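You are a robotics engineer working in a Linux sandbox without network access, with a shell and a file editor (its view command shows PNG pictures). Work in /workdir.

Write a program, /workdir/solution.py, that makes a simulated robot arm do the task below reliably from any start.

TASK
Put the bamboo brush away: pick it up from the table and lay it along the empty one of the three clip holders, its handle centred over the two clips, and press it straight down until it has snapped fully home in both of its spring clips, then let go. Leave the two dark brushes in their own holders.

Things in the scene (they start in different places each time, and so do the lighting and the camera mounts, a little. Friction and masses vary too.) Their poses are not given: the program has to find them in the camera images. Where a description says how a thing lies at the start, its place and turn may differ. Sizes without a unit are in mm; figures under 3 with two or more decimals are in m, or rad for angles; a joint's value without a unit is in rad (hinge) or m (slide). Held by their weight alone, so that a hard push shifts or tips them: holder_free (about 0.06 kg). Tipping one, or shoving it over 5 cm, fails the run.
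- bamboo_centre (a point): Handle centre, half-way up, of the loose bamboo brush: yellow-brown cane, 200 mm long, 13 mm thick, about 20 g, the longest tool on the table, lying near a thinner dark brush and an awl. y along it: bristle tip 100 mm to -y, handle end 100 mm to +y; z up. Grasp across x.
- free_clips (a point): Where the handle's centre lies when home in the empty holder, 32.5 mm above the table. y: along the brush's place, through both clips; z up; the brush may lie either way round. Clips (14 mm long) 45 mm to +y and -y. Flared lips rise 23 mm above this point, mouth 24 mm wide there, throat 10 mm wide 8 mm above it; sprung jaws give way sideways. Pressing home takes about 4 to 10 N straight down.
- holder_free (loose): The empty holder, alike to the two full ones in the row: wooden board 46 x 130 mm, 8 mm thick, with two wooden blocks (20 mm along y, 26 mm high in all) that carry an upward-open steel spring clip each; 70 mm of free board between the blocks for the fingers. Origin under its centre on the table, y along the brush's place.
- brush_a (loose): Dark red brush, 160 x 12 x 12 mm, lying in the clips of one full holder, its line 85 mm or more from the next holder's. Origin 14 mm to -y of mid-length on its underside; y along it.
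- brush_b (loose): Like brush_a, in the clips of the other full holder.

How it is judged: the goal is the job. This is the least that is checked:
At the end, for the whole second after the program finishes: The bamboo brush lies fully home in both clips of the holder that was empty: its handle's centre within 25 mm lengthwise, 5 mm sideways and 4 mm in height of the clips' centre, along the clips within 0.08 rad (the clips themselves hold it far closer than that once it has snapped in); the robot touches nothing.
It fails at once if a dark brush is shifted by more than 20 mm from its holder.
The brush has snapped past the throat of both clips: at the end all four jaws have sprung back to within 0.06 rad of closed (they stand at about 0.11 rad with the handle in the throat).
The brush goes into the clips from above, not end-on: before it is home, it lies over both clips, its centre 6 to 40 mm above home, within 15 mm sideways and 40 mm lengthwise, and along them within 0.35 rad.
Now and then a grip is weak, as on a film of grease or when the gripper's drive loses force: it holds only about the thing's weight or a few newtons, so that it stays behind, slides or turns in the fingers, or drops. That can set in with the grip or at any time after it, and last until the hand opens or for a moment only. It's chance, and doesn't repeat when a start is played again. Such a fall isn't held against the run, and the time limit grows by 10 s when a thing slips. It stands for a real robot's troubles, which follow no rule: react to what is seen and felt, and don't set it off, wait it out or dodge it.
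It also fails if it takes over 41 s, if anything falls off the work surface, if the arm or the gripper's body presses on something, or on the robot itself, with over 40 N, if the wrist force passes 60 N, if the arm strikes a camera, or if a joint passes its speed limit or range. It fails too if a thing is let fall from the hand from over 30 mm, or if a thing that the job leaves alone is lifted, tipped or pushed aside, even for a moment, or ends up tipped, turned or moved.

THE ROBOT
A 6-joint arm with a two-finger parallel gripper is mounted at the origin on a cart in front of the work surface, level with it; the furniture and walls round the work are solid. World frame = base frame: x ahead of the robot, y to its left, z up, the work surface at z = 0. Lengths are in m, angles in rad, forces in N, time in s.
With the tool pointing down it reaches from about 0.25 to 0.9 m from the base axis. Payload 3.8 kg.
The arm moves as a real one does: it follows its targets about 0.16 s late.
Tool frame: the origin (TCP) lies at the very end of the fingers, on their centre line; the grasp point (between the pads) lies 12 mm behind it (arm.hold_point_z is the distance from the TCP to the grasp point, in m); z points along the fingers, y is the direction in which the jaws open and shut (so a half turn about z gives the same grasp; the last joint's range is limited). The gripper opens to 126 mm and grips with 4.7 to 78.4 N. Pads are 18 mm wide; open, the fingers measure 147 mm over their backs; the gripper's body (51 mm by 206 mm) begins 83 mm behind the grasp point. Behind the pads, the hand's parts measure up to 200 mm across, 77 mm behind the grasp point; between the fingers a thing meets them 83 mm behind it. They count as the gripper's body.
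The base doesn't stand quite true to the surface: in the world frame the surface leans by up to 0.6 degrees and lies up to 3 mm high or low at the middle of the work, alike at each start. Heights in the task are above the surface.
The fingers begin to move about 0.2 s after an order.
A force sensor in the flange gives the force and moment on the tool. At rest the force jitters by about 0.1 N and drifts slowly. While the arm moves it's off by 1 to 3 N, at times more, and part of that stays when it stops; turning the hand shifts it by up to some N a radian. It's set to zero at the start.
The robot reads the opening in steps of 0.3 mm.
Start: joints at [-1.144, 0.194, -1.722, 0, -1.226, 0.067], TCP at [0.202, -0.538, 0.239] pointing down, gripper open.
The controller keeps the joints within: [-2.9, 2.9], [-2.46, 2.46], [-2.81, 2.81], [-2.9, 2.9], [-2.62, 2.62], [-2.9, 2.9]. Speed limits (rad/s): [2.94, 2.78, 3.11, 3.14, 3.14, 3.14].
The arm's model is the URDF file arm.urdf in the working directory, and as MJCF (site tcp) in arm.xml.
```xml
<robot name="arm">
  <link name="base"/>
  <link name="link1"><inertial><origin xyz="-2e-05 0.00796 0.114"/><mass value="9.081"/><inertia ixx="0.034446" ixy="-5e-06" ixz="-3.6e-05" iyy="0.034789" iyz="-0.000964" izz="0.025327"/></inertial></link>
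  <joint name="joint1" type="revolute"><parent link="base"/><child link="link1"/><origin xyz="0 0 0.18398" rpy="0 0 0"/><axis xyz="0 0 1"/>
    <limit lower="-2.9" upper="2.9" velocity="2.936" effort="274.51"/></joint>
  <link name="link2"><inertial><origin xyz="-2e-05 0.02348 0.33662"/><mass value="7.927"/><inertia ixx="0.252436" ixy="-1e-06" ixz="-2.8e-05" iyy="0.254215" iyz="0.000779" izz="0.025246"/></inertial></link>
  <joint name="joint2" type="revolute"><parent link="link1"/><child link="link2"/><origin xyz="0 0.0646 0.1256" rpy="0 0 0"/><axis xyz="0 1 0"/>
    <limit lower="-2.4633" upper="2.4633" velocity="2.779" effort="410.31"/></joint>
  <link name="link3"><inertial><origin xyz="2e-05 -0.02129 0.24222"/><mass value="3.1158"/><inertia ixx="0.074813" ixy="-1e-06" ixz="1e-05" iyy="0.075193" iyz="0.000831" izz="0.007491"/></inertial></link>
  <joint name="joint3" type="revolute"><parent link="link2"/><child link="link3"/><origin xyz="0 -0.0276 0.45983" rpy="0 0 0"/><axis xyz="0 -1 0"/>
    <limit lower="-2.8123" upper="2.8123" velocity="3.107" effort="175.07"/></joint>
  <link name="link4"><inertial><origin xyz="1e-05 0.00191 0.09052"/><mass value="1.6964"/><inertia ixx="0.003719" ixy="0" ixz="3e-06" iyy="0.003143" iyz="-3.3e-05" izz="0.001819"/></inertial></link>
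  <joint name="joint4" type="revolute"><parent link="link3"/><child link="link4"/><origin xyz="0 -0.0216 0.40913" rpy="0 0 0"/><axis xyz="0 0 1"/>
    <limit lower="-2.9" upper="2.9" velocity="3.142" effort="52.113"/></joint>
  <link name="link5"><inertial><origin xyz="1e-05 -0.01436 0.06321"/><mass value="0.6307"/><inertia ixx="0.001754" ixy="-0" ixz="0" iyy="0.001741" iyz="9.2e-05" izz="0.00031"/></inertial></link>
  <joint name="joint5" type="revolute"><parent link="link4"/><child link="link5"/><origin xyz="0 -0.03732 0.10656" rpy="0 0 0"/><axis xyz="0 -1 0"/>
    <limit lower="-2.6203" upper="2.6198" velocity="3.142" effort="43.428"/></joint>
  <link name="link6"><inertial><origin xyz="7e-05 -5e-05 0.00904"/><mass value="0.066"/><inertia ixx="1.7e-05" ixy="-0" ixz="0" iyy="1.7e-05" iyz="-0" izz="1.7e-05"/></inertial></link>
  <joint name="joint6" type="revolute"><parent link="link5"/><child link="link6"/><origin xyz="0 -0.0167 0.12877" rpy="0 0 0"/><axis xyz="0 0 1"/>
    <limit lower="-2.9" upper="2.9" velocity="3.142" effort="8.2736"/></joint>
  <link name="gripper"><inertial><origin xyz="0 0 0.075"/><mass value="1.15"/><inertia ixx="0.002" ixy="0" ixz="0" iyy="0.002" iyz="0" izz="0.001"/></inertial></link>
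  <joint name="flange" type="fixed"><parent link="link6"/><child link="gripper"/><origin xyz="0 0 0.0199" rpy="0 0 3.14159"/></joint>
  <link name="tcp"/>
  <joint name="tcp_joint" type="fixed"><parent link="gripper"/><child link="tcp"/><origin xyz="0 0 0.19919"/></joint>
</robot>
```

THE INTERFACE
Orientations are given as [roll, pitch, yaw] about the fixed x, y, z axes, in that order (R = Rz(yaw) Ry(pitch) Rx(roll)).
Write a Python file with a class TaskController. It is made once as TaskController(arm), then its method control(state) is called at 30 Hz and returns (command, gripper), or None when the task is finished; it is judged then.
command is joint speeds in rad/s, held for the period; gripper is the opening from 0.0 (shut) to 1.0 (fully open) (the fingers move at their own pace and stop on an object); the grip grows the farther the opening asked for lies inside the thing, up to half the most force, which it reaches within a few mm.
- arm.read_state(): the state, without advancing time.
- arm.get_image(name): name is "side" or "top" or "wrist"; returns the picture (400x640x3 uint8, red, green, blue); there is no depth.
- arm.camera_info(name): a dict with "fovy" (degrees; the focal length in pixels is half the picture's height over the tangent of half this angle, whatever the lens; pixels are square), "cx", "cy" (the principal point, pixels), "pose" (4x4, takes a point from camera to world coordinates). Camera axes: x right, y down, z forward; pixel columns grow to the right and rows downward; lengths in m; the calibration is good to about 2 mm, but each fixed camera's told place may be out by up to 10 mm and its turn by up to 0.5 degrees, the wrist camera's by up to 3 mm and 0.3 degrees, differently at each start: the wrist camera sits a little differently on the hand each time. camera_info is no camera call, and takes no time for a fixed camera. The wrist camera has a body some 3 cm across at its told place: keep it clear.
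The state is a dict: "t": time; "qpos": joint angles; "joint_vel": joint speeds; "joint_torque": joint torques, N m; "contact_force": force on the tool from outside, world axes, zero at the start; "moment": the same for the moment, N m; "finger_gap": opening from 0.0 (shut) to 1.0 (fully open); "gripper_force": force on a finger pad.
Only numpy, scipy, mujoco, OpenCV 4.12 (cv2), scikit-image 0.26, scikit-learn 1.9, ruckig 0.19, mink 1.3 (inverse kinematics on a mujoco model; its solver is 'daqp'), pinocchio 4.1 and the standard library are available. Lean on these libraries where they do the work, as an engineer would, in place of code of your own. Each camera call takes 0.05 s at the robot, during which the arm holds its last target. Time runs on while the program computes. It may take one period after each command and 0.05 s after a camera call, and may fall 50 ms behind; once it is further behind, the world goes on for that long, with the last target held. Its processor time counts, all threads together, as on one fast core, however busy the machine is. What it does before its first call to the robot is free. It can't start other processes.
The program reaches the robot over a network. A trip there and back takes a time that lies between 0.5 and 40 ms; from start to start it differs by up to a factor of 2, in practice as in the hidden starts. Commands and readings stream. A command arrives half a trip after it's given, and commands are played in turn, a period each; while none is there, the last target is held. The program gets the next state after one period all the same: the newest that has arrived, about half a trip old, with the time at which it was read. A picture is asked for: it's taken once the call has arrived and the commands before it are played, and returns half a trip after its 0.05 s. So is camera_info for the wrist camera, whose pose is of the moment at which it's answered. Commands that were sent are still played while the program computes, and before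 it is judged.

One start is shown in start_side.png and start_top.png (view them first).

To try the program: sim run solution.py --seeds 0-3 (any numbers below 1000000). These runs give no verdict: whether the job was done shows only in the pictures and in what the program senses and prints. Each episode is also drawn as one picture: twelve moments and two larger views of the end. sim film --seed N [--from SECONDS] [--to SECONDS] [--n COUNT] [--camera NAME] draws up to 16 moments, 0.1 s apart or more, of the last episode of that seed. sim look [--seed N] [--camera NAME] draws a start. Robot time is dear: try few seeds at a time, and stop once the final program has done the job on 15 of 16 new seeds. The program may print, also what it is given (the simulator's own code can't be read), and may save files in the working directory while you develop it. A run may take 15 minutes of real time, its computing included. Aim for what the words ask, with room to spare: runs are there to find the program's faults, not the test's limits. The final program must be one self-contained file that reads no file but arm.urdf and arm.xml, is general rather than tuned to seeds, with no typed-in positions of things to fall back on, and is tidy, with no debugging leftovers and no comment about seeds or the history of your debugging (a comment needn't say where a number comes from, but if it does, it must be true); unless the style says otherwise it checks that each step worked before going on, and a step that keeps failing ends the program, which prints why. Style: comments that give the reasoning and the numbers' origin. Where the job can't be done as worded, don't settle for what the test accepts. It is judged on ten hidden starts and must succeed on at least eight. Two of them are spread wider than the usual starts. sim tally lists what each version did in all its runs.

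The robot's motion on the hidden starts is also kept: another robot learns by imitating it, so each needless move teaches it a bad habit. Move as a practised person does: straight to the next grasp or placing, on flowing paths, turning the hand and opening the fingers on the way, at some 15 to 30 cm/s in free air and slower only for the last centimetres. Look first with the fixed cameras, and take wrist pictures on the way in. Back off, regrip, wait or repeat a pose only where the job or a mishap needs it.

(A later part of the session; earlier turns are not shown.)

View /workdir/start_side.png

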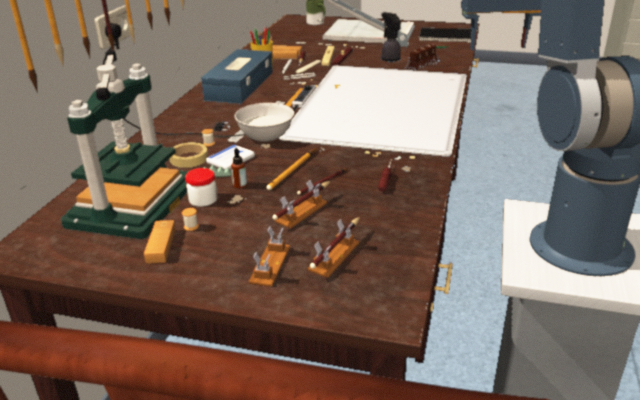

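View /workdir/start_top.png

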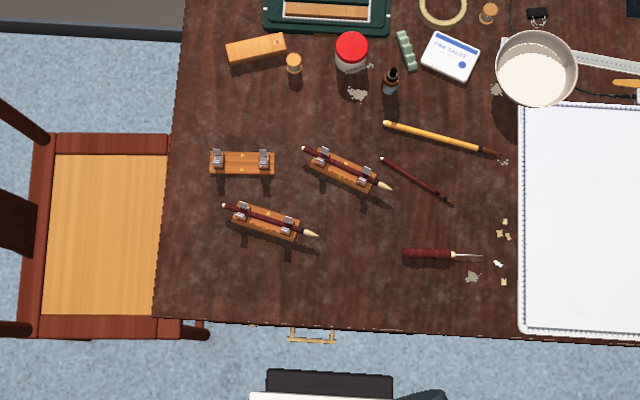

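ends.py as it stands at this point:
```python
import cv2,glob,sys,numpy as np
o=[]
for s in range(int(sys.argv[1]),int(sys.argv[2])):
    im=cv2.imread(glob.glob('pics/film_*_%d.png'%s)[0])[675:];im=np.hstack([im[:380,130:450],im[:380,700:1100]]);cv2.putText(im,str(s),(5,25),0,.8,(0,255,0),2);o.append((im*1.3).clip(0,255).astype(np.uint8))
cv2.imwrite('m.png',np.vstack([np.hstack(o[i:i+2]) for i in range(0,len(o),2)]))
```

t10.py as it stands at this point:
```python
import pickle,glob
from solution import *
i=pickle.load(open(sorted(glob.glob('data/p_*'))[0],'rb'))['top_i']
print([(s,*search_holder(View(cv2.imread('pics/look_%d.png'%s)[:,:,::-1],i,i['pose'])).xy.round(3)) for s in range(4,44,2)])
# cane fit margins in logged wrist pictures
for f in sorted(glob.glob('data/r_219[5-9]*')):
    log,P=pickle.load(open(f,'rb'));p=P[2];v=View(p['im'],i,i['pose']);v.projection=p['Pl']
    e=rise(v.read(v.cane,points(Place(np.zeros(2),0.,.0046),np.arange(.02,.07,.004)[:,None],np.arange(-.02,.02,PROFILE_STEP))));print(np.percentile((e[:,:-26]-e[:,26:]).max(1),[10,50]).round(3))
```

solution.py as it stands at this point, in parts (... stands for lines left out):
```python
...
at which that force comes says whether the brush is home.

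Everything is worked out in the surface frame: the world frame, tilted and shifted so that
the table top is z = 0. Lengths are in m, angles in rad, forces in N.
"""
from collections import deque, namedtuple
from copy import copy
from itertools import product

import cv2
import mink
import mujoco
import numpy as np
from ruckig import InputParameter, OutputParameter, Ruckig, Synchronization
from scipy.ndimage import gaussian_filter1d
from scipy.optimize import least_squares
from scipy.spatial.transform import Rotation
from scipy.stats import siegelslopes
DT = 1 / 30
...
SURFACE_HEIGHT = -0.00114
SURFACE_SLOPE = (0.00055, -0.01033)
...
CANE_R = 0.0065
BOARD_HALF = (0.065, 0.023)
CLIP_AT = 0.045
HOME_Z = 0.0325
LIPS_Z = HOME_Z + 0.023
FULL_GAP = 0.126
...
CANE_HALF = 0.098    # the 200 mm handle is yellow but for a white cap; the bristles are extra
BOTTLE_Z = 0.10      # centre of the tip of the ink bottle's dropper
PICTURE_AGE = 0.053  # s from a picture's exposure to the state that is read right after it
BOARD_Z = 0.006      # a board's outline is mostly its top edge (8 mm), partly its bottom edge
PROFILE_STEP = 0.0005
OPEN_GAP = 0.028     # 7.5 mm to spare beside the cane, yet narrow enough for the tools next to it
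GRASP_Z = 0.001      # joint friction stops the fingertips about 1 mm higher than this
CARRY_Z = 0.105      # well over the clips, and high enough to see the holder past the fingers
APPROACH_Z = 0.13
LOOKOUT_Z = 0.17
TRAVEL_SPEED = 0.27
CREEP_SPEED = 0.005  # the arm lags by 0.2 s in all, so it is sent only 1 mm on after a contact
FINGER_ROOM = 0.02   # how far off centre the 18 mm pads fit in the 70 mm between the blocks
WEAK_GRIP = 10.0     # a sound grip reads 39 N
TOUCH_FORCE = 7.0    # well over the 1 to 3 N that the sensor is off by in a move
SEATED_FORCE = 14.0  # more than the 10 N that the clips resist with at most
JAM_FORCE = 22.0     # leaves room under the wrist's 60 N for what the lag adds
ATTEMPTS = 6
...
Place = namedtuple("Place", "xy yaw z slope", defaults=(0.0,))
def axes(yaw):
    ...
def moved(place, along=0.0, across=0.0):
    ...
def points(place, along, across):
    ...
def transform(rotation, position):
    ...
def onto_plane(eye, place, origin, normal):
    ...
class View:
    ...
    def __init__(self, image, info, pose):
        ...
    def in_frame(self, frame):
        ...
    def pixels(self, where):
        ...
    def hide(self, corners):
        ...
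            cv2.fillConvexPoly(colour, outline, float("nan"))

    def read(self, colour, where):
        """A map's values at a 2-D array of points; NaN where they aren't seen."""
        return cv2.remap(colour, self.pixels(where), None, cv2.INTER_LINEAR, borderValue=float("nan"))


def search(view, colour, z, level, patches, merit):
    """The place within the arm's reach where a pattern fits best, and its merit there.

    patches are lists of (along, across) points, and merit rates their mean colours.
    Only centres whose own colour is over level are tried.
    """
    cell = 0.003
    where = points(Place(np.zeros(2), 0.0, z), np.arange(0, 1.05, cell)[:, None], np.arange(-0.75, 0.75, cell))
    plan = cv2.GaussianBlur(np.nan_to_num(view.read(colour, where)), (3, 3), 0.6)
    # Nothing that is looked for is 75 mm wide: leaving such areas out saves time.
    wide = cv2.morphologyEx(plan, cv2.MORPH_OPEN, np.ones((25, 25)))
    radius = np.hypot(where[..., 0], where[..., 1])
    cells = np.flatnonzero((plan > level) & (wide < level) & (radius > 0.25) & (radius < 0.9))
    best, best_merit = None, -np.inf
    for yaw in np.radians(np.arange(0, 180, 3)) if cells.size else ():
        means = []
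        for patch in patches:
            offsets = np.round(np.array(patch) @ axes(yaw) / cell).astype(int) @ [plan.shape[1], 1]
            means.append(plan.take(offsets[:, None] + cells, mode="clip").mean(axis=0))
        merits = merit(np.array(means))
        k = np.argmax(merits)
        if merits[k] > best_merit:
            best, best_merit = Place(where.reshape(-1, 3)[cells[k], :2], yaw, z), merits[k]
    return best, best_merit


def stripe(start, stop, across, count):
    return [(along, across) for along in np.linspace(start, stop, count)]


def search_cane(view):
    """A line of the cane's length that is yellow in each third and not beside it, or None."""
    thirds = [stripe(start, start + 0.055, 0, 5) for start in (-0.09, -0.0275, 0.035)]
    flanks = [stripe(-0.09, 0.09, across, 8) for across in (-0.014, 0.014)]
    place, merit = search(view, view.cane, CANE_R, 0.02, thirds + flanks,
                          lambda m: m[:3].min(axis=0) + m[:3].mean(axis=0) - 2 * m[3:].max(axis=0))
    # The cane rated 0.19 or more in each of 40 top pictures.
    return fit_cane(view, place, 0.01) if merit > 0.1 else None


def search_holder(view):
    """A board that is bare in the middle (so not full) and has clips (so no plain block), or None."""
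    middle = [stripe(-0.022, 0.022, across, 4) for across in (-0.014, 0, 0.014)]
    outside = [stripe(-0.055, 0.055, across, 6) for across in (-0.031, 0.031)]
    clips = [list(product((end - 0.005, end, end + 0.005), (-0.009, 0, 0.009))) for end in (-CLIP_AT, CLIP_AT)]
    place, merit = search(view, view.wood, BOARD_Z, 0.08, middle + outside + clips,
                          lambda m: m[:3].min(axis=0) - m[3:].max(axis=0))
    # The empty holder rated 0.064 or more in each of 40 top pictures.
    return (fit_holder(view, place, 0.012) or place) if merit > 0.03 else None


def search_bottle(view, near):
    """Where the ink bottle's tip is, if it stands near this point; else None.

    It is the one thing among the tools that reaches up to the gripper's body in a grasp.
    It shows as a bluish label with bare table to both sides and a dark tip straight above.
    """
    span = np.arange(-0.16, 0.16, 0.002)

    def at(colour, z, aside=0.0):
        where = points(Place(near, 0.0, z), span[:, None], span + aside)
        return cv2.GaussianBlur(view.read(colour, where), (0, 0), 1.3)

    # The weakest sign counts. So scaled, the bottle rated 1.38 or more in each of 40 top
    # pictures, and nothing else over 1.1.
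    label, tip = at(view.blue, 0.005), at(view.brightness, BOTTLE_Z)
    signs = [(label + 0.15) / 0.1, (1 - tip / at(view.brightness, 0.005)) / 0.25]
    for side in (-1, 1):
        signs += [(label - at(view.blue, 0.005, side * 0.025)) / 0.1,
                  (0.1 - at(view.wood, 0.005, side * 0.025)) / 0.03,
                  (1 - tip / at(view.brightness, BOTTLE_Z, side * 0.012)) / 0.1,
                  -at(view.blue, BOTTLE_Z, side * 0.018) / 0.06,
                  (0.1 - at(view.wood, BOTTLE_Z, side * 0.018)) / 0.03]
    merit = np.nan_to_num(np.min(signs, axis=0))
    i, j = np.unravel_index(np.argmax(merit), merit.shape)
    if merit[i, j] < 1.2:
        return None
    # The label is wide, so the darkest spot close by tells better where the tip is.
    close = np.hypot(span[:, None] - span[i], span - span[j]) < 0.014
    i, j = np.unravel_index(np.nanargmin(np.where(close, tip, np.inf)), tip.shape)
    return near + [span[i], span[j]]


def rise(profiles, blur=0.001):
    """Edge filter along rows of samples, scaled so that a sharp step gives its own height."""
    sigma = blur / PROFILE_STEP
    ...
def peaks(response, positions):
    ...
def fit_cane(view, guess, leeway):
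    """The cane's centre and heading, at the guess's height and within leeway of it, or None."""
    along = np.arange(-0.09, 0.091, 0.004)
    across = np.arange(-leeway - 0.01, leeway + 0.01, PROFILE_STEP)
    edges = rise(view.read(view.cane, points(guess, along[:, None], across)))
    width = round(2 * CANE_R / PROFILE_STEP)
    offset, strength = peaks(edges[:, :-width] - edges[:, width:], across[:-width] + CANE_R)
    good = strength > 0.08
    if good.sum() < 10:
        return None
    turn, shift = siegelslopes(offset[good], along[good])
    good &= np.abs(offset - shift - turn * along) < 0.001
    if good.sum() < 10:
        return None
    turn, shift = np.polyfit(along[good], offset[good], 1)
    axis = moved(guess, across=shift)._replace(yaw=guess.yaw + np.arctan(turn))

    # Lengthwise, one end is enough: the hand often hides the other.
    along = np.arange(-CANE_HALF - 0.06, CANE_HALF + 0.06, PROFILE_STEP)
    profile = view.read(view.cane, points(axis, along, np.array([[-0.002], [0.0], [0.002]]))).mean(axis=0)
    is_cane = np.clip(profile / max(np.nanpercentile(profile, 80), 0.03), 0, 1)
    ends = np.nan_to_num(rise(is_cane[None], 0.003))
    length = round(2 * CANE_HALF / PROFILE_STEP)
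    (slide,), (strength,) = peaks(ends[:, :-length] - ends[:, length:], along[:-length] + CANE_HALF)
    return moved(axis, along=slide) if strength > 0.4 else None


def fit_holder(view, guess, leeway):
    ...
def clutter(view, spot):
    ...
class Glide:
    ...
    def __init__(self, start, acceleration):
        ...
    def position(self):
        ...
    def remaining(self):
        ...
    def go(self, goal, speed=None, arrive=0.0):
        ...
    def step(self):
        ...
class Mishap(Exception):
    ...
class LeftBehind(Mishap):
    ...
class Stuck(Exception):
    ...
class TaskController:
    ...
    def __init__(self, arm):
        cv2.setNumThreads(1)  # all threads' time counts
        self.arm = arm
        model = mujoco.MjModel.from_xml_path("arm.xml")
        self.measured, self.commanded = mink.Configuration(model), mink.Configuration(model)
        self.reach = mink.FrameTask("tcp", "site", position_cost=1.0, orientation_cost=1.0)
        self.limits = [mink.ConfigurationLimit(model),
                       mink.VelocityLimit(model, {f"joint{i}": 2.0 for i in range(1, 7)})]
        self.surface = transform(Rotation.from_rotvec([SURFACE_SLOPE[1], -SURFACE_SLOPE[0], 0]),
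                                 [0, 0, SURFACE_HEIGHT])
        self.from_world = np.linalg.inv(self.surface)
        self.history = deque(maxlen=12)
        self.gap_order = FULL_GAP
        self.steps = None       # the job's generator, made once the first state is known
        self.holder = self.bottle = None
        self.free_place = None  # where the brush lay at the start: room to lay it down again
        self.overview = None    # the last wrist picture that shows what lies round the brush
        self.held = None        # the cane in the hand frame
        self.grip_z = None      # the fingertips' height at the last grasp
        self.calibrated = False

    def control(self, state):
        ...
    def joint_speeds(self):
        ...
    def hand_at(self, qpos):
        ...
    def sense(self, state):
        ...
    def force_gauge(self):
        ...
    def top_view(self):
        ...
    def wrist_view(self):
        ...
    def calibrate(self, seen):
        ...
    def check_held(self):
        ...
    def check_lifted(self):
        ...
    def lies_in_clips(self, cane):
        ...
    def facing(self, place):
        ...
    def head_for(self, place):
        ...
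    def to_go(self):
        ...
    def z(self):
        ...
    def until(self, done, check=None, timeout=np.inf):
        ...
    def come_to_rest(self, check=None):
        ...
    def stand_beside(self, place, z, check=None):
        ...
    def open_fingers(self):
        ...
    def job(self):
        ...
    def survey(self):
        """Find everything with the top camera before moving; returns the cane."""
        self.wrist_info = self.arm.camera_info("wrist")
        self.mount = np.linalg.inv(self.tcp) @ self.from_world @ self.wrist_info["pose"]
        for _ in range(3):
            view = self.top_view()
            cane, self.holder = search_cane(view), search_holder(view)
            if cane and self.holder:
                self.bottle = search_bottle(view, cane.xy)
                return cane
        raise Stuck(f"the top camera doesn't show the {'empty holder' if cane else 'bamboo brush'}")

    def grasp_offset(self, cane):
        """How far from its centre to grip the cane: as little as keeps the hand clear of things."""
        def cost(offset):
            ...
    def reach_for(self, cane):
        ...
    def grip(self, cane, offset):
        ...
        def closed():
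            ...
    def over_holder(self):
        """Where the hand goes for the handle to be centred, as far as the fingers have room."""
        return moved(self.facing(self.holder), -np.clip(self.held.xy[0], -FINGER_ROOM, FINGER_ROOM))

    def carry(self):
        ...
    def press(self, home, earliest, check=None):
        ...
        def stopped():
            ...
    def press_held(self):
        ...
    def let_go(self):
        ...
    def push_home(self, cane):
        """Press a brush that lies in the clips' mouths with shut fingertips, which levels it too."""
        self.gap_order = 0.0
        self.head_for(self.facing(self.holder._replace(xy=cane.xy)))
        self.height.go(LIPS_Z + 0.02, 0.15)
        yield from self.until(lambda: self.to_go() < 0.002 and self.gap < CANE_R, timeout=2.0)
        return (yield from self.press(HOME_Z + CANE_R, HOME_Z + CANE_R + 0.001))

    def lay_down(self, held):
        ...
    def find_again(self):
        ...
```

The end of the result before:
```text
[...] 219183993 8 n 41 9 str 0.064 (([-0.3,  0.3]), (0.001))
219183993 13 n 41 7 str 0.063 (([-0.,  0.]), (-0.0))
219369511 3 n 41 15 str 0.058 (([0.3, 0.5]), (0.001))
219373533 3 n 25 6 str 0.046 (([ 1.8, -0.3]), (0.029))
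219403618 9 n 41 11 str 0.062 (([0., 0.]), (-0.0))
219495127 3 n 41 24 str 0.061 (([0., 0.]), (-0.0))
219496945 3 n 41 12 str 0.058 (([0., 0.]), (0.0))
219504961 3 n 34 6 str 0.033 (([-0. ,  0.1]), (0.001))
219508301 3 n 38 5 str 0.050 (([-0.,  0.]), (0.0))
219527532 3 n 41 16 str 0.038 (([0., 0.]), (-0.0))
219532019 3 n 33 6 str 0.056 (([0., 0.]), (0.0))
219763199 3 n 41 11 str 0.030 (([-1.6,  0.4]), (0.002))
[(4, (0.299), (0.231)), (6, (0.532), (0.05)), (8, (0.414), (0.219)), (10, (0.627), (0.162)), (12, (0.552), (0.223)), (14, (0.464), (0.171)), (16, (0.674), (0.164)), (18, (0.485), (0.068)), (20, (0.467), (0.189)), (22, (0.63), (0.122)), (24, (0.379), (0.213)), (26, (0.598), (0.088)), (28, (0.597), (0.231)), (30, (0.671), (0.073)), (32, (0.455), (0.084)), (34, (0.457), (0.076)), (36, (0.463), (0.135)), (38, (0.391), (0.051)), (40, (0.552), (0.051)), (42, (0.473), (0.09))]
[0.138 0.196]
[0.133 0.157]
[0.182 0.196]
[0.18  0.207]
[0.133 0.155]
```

```bash
cd /workdir; sed -i 's/    good = strength > 0.08$/    good = strength > 0.05  # the two edges together are mostly 0.15 or more/' solution.py; grep -n "strength > 0.05" solution.py; sim run solution.py --seeds 3000-3007 | grep -v drawn; python ends.py 3000 3008
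```

View /workdir/m.png

```text
248:    good = strength > 0.05  # the two edges together are mostly 0.15 or more
seed 3000: ran (9.72 s, 0.29 s of it while the program computed)
  peaks (forces smoothed over 0.04 s; joint_speed as a share of its limit): {'wrist_N': 23.82, 'joint_speed': 0.29}
  printed:
    The brush is home.
seed 3001: ran (10.03 s, 0.07 s of it while the program computed)
  peaks (forces smoothed over 0.04 s; joint_speed as a share of its limit): {'wrist_N': 24.58, 'joint_speed': 0.28}
  printed:
    The brush is home.
seed 3002: ran (10.17 s, 0.32 s of it while the program computed)
  peaks (forces smoothed over 0.04 s; joint_speed as a share of its limit): {'wrist_N': 24.83, 'joint_speed': 0.23}
  printed:
    The brush is home.
seed 3003: ran (9.87 s, 0.18 s of it while the program computed)
  peaks (forces smoothed over 0.04 s; joint_speed as a share of its limit): {'wrist_N': 22.75, 'joint_speed': 0.25}
  printed:
    The brush is home.
seed 3004: ran (12.33 s, 0.19 s of it while the program computed)
  peaks (forces smoothed over 0.04 s; joint_speed as a share of its limit): {'wrist_N': 21.84, 'joint_speed': 0.23}
  printed:
    The brush lies in the clips, but wasn't felt to go home.
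    The brush is home.
seed 3005: ran (10.21 s, 0.18 s of it while the program computed)
  peaks (forces smoothed over 0.04 s; joint_speed as a share of its limit): {'wrist_N': 21.66, 'joint_speed': 0.26}
  printed:
    The brush is home.
seed 3006: ran (10.07 s, 0.05 s of it while the program computed)
  peaks (forces smoothed over 0.04 s; joint_speed as a share of its limit): {'wrist_N': 23.46, 'joint_speed': 0.23}
  printed:
    The brush is home.
seed 3007: ran (10.64 s, 0.35 s of it while the program computed)
  peaks (forces smoothed over 0.04 s; joint_speed as a share of its limit): {'wrist_N': 21.6, 'joint_speed': 0.24}
  printed:
    The brush is home.
8 run
```

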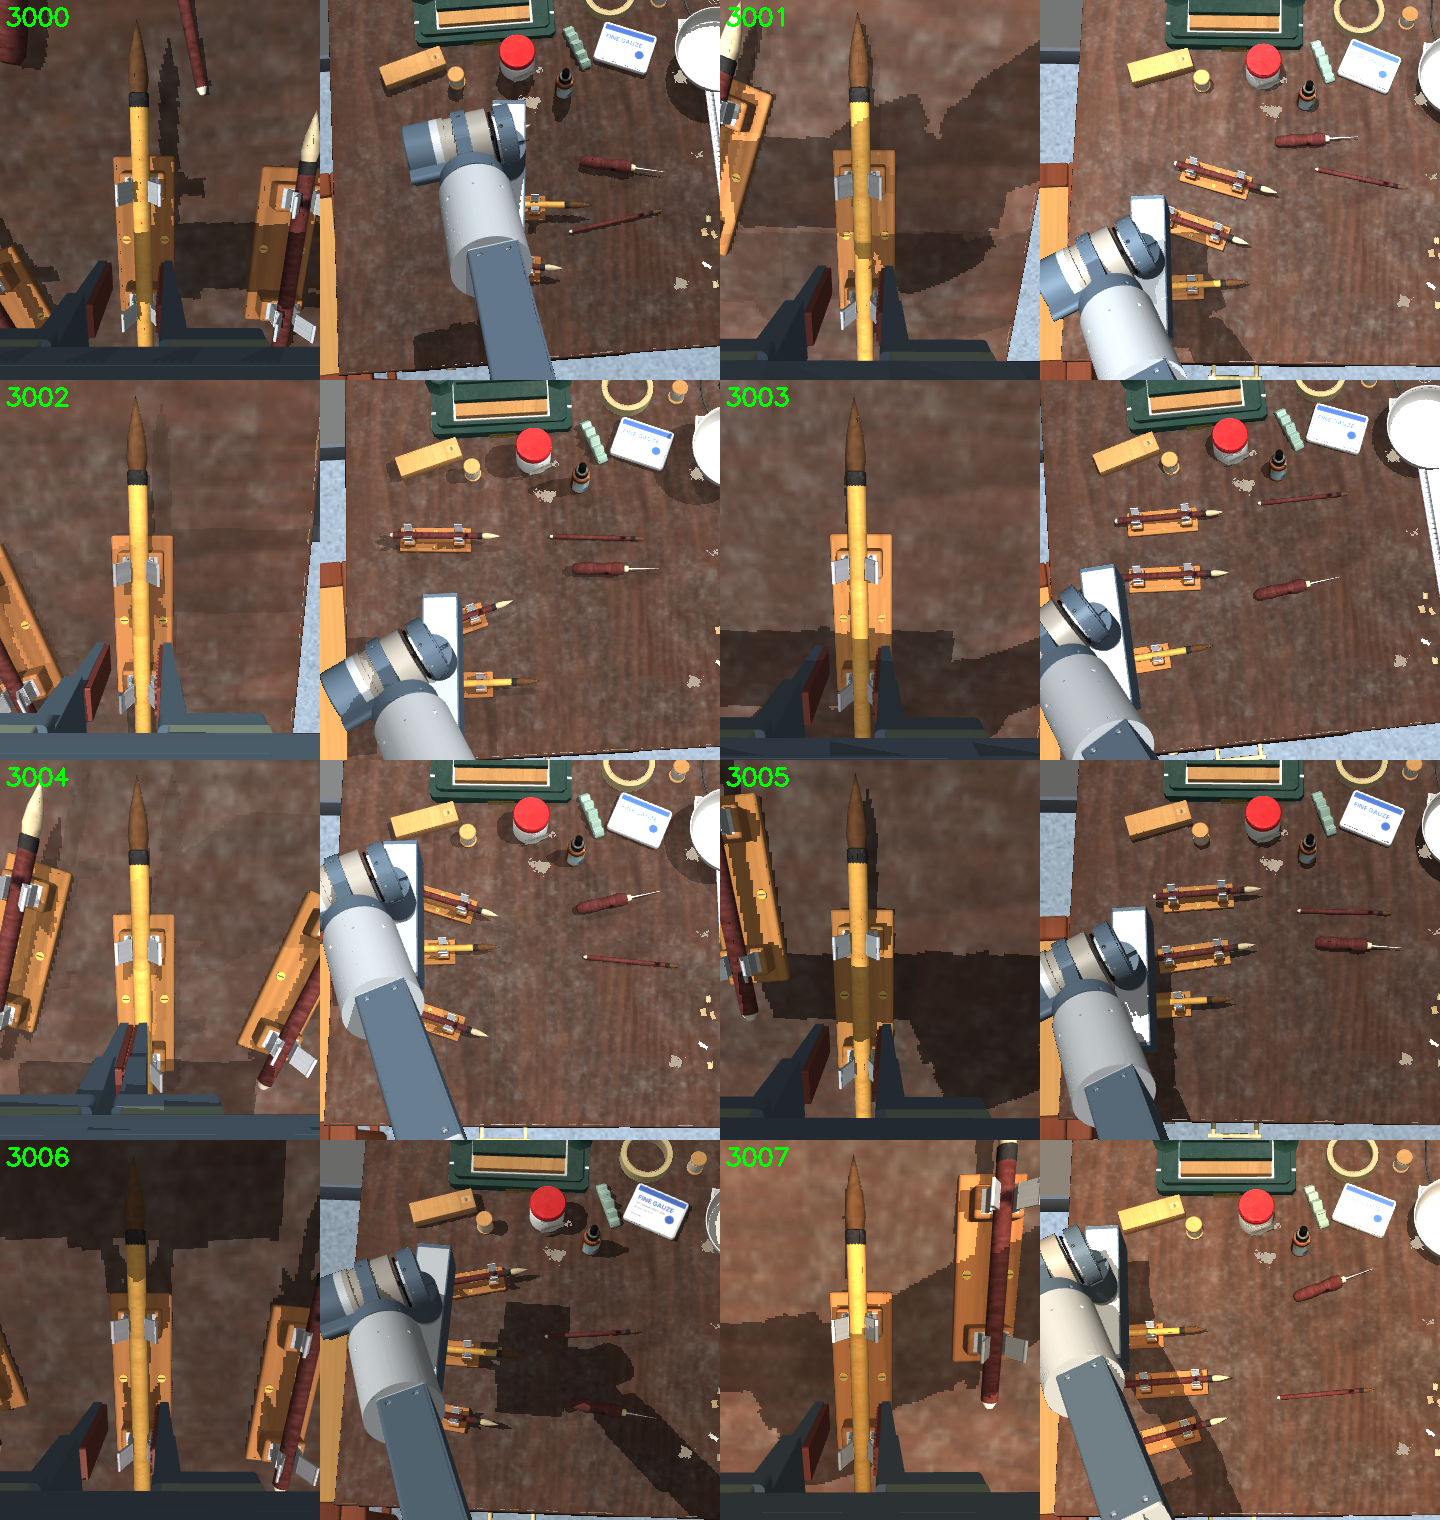

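```bash
cd /workdir; sim run solution.py --seeds 3008-3015 | grep -v drawn; python ends.py 3008 3016; sim tally | tail -30
```

View /workdir/m.png

```text
seed 3008: ran (9.67 s, 0.08 s of it while the program computed)
  peaks (forces smoothed over 0.04 s; joint_speed as a share of its limit): {'wrist_N': 21.63, 'joint_speed': 0.31}
  printed:
    The brush is home.
seed 3009: ran (10.9 s, 0.31 s of it while the program computed)
  peaks (forces smoothed over 0.04 s; joint_speed as a share of its limit): {'wrist_N': 17.76, 'joint_speed': 0.21}
  printed:
    The brush is home.
seed 3010: ran (10.29 s, 0.1 s of it while the program computed)
  peaks (forces smoothed over 0.04 s; joint_speed as a share of its limit): {'wrist_N': 20.83, 'joint_speed': 0.23}
  printed:
    The brush is home.
seed 3011: ran (10.45 s, 0.12 s of it while the program computed)
  peaks (forces smoothed over 0.04 s; joint_speed as a share of its limit): {'wrist_N': 22.82, 'joint_speed': 0.22}
  printed:
    The brush is home.
seed 3012: ran (9.79 s)
  peaks (forces smoothed over 0.04 s; joint_speed as a share of its limit): {'wrist_N': 22.31, 'joint_speed': 0.25}
  printed:
    The brush is home.
seed 3013: ran (9.96 s)
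  peaks (forces smoothed over 0.04 s; joint_speed as a share of its limit): {'wrist_N': 22.69, 'joint_speed': 0.25}
  printed:
    The brush is home.
seed 3014: ran (13.67 s)
  peaks (forces smoothed over 0.04 s; joint_speed as a share of its limit): {'wrist_N': 19.6, 'joint_speed': 0.41}
  printed:
    The brush lies in the clips, but wasn't felt to go home.
    The brush is home.
seed 3015: ran (10.22 s, 0.09 s of it while the program computed)
  peaks (forces smoothed over 0.04 s; joint_speed as a share of its limit): {'wrist_N': 22.68, 'joint_speed': 0.27}
  printed:
    The brush is home.
8 run
versions 1-1: 2 runs
version 2, probe.py: 1 runs, on seeds 0; peak wrist force 43 N, highest fall 0 mm, largest shift of a thing to be left alone 0 mm
version 3, probe2.py: 1 runs, on seeds 0; peak wrist force 27 N, highest fall 0 mm, largest shift of a thing to be left alone 0 mm
version 4, dev.py: 2 runs, on seeds 0-1; peak wrist force 23 N, highest fall 0 mm, largest shift of a thing to be left alone 0 mm
version 5, dev.py: 3 runs, on seeds 23,25,38; peak wrist force 22 N, highest fall 0 mm, largest shift of a thing to be left alone 0 mm
version 6, dev.py: 4 runs, on seeds 2-3,23,38; peak wrist force 31 N, highest fall 0 mm, largest shift of a thing to be left alone 0 mm
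version 7, dev.py: 4 runs, on seeds 4-7; peak wrist force 60 N, highest fall 81 mm, largest shift of a thing to be left alone 0 mm
version 8, dev.py: 4 runs, on seeds 6,15,21,33; peak wrist force 24 N, highest fall 52 mm, largest shift of a thing to be left alone 0 mm
version 9, dev.py: 3 runs, on seeds 17,21,40; peak wrist force 26 N, highest fall 37 mm, largest shift of a thing to be left alone 0 mm
version 10, dev.py: 6 runs, on seeds 100-105; peak wrist force 23 N, highest fall 0 mm, largest shift of a thing to be left alone 0 mm
version 11, solution.py: 8 runs, on seeds 2000-2007; peak wrist force 25 N, highest fall 0 mm, largest shift of a thing to be left alone 0 mm
version 12, dev.py: 1 runs, on seeds 2000; peak wrist force 21 N, highest fall 0 mm, largest shift of a thing to be left alone 0 mm
version 13, solution.py as it stands: 16 runs, on seeds 3000-3015; peak wrist force 25 N, highest fall 0 mm, largest shift of a thing to be left alone 2 mm
```

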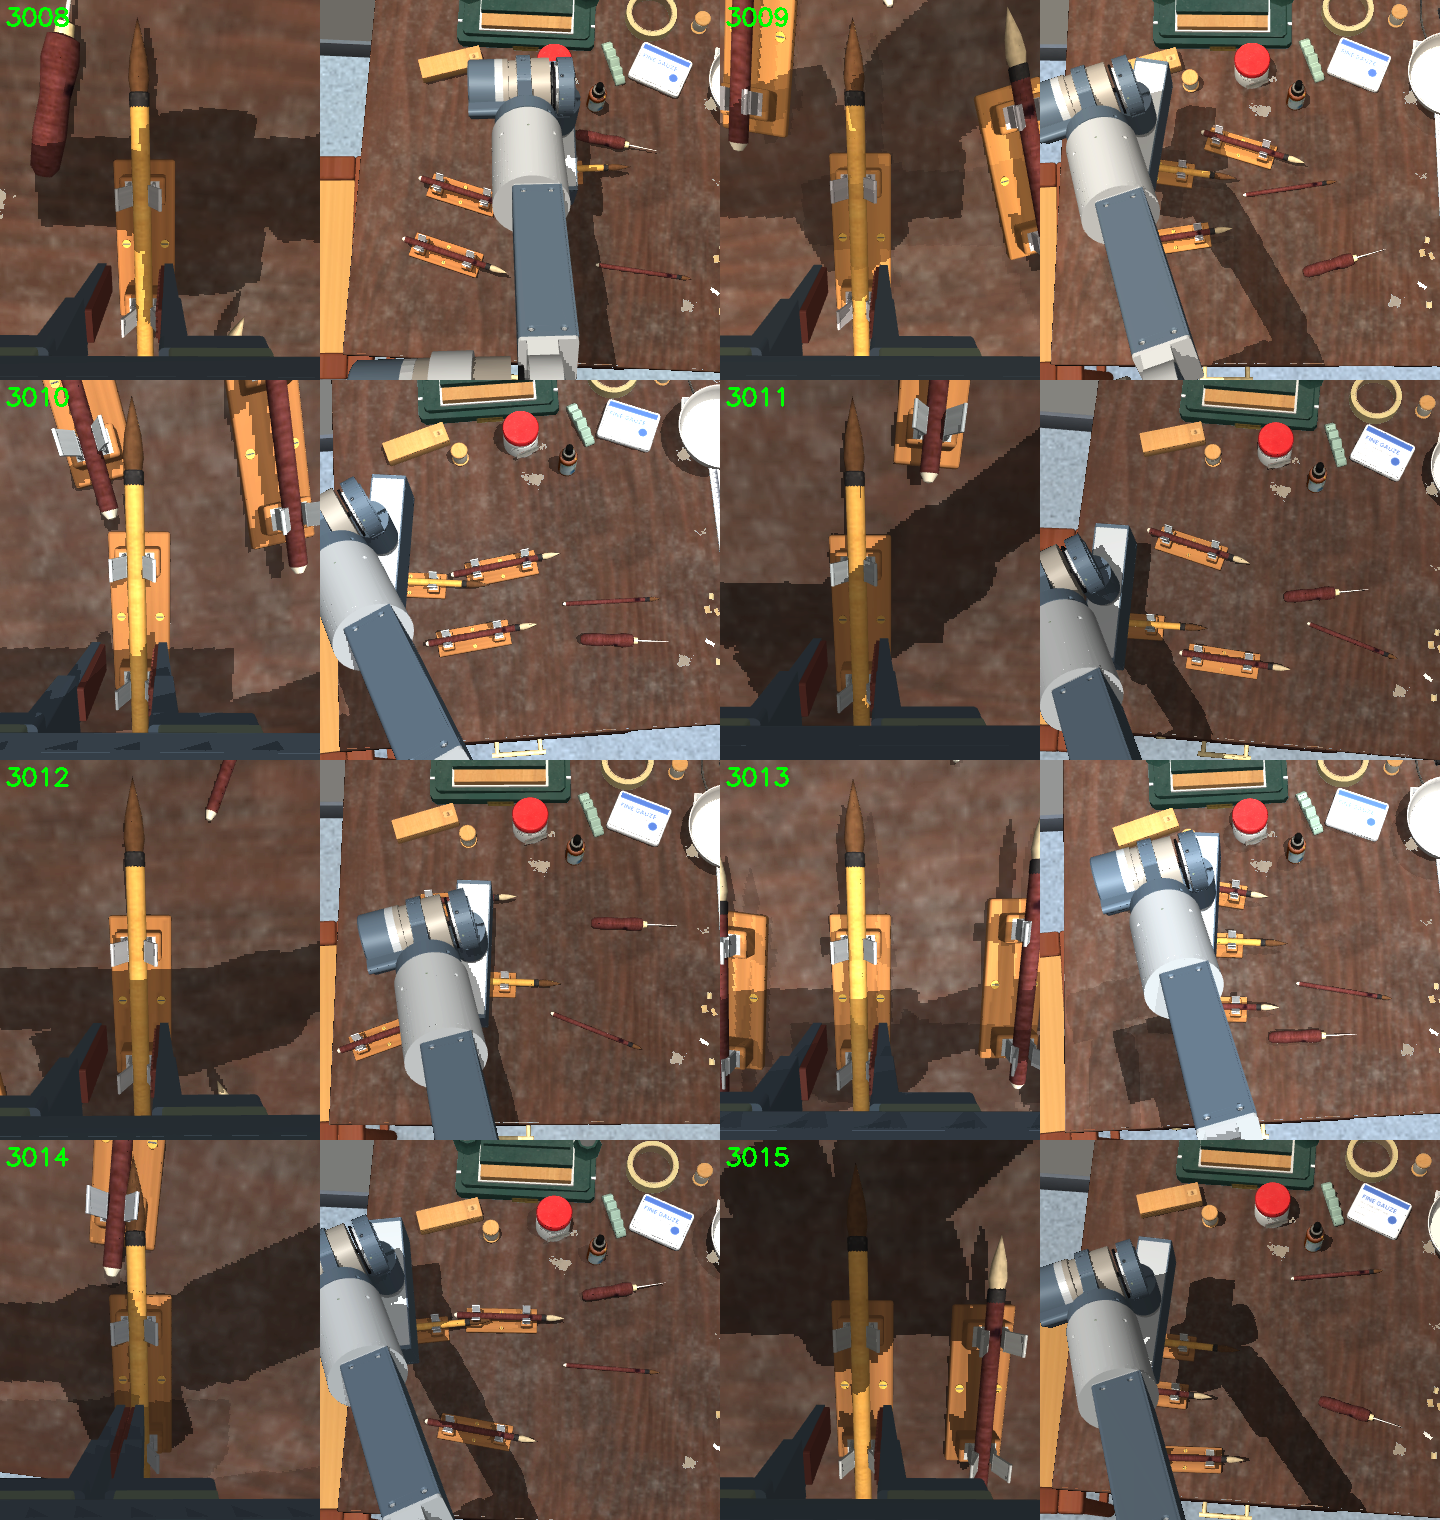

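```bash
cd /workdir; cp solution.py v13.py; python - <<'E'
s=open('solution.py').read()
def R(a,b,n=1):
    global s
    assert s.count(a)==n,(a,s.count(a));s=s.replace(a,b)
a=s.index("def search(view");b=s.index("def stripe(")
s=s[:a]+'''def search(view, colour, z, level, patches, merit, enough):
    """Yields the places within the arm's reach where a pattern's merit is enough, best first.

    patches are lists of (along, across) points, and merit rates their mean colours.
    Only centres whose own colour is over level are tried, gaps of up to 2 cm being bridged.
    """
    cell = 0.003
    where = points(Place(np.zeros(2), 0.0, z), np.arange(0, 1.05, cell)[:, None], np.arange(-0.75, 0.75, cell))
    plan = cv2.GaussianBlur(np.nan_to_num(view.read(colour, where)), (3, 3), 0.6)
    bridged = cv2.morphologyEx(plan, cv2.MORPH_CLOSE, np.ones((7, 7)))
    # Nothing that is looked for is 75 mm wide: leaving such areas out saves time.
    wide = cv2.morphologyEx(plan, cv2.MORPH_OPEN, np.ones((25, 25)))
    radius = np.hypot(where[..., 0], where[..., 1])
    cells = np.flatnonzero((bridged > level) & (wide < level) & (radius > 0.25) & (radius < 0.9))
    centres = where.reshape(-1, 3)[cells, :2]
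    yaws = np.radians(np.arange(0, 180, 3))
    merits = np.empty((len(yaws), len(cells)))
    for row, yaw in zip(merits, yaws):
        means = []
        for patch in patches:
            offsets = np.round(np.array(patch) @ axes(yaw) / cell).astype(int) @ [plan.shape[1], 1]
            means.append(plan.take(offsets[:, None] + cells, mode="clip").mean(axis=0))
        row[:] = merit(np.array(means))
    while np.any(merits > enough):
        turn, k = np.unravel_index(np.argmax(merits), merits.shape)
        yield Place(centres[k], yaws[turn], z)
        merits[:, np.linalg.norm(centres - centres[k], axis=1) < 0.05] = -np.inf


'''+s[b:]
a=s.index("    place, merit = search(view, view.cane");b=s.index("def search_holder")
s=s[:a]+'''    # The cane rated 0.19 or more in each of 40 top pictures.
    place = next(search(view, view.cane, CANE_R, 0.02, thirds + flanks,
                        lambda m: m[:3].min(axis=0) + m[:3].mean(axis=0) - 2 * m[3:].max(axis=0), 0.1), None)
    return place and fit_cane(view, place, 0.01)


'''+s[b:]
a=s.index("    place, merit = search(view, view.wood");b=s.index("def search_bottle")
s=s[:a]+'''    # The empty holder rated 0.064 or more in each of 40 top pictures.
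    place = next(search(view, view.wood, BOARD_Z, 0.08, middle + outside + clips,
                        lambda m: m[:3].min(axis=0) - m[3:].max(axis=0), 0.03), None)
    return place and (fit_holder(view, place, 0.012) or place)


def search_full_holders(view):
    """The (up to two) boards that show wood along both rims and something else down the middle."""
    rims = [stripe(-0.058, 0.058, across, 7) for across in (-0.019, 0.019)]
    outside = [stripe(-0.055, 0.055, across, 5) for across in (-0.03, 0.03)]
    outside += [[(end, -0.018), (end, 0.018)] for end in (-0.072, 0.072)]
    middle = [list(product((-0.02, 0, 0.02), (-0.008, -0.003, 0.003, 0.008)))]
    places = search(view, view.wood, BOARD_Z, 0.08, rims + outside + middle,
                    lambda m: m[:2].min(axis=0) - m[2:].max(axis=0), 0.02)
    return [fit_holder(view, place, 0.008) or place for place in islice(places, 2)]


def landing_shift(holder, full_holders):
    """How far along the holder the handle's centre must lie for its ends to miss the neighbours.

    The cane overhangs its board by 35 mm, and a full holder may stand end to end with it.
    The shift is 0 unless they would touch, and at most 18 of the 25 mm that the job allows.
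    """
    # Centre and half sizes of a dark brush and its two clips, with a margin of about 2 mm.
    parts = [(0.0, 0.083, 0.008), (-CLIP_AT, 0.012, 0.015), (CLIP_AT, 0.012, 0.015)]
    along = np.arange(-0.1, 0.1001, 0.001)[:, None]

    def overlap(shift):
        flanks = points(holder, along + shift, np.array([-CANE_R, 0.0, CANE_R]))[..., :2].reshape(-1, 2)
        count = 0
        for other in full_holders:
            u, v = axes(other.yaw) @ (flanks - other.xy).T
            count += sum(np.sum((abs(u - at) < length) & (abs(v) < width)) for at, length, width in parts)
        return count

    return min(np.linspace(-0.018, 0.018, 19), key=lambda shift: (overlap(shift), abs(shift)))


'''+s[b:]
R("from itertools import product","from itertools import islice, product")
R("        self.free_place = None ","        self.shift = np.zeros(2)  # from the holder's centre to where the handle's centre is to lie\n        self.free_place = None ")
R("                self.bottle = search_bottle(view, cane.xy)\n","""                self.bottle = search_bottle(view, cane.xy)
                self.shift = landing_shift(self.holder, search_full_holders(view)) * axes(self.holder.yaw)[0]
                if np.linalg.norm(self.shift) > 0.001:
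                    print(f"The brush goes {1000 * np.linalg.norm(self.shift):.0f} mm off centre, "
                          "as a dark brush is in the way of its end.")
""")
R('''        """Where the hand goes for the handle to be centred, as far as the fingers have room."""
        return moved(self.facing(self.holder), -np.clip(self.held.xy[0], -FINGER_ROOM, FINGER_ROOM))
''','''        """Where the hand goes for the handle to land as planned, as far as the fingers have room."""
        holder = self.facing(self.holder)
        along = axes(holder.yaw)[0] @ self.shift - self.held.xy[0]
        return moved(holder, np.clip(along, -FINGER_ROOM, FINGER_ROOM))
''')
R("        self.head_for(self.facing(self.holder._replace(xy=cane.xy)))\n","        holder = self.facing(self.holder)\n        self.head_for(moved(holder, across=axes(holder.yaw)[1] @ (cane.xy - holder.xy)))\n")
open('solution.py','w').write(s)
E
for s in 3014 3010 3011 3009; do sim look --seed $s --camera top >/dev/null; done
cat > t10.py <<'E'
import pickle,glob,time
from solution import *
cv2.setNumThreads(1)
i=pickle.load(open(sorted(glob.glob('data/p_*'))[0],'rb'))['top_i'];out=[]
for s in [3014,3010,3011,3009,*range(4,44)]:
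    im=cv2.imread('pics/look_%d.png'%s);t=time.time();v=View(im[:,:,::-1],i,i['pose']);c=search_cane(v);h=search_holder(v);F=search_full_holders(v);sh=landing_shift(h,F)
    print(s,c.xy.round(3),h.xy.round(3),len(F),'%.3f  %.2fs'%(sh,time.time()-t))
    big=cv2.resize(im,None,fx=2,fy=2,interpolation=cv2.INTER_CUBIC)
    for p,a,b in [(moved(h,sh),.1,.0065)]+[(f,.08,.006) for f in F]:
        q=points(p._replace(z=HOME_Z),np.array([a,a,-a,-a]),np.array([b,-b,-b,b]));cv2.polylines(big,[((v.pixels(q)*2+.5)*16).astype(np.int32)],True,(0,255,0),1,cv2.LINE_AA,4)
    b=big[140:640,340:800].copy();cv2.putText(b,'%d %.3f'%(s,sh),(5,20),0,.7,(255,255,255));out.append((s,b))
o=[b for s,b in out if s in(3014,3010,3011,3009,33,26,21,12,20,23,25,11)]
cv2.imwrite('m.png',np.vstack([np.hstack(o[k:k+4]) for k in range(0,12,4)]))
E
python t10.py
```

View /workdir/m.png

```text
[ WARN:0@1.873] global loadsave.cpp:275 findDecoder imread_('pics/look_3014.png'): can't open/read file: check file path/integrity
Traceback (most recent call last):
  File "/workdir/t10.py", line 6, in <module>
    im=cv2.imread('pics/look_%d.png'%s);t=time.time();v=View(im[:,:,::-1],i,i['pose']);c=search_cane(v);h=search_holder(v);F=search_full_holders(v);sh=landing_shift(h,F)
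                                                             ~~^^^^^^^^^^
TypeError: 'NoneType' object is not subscriptable
```

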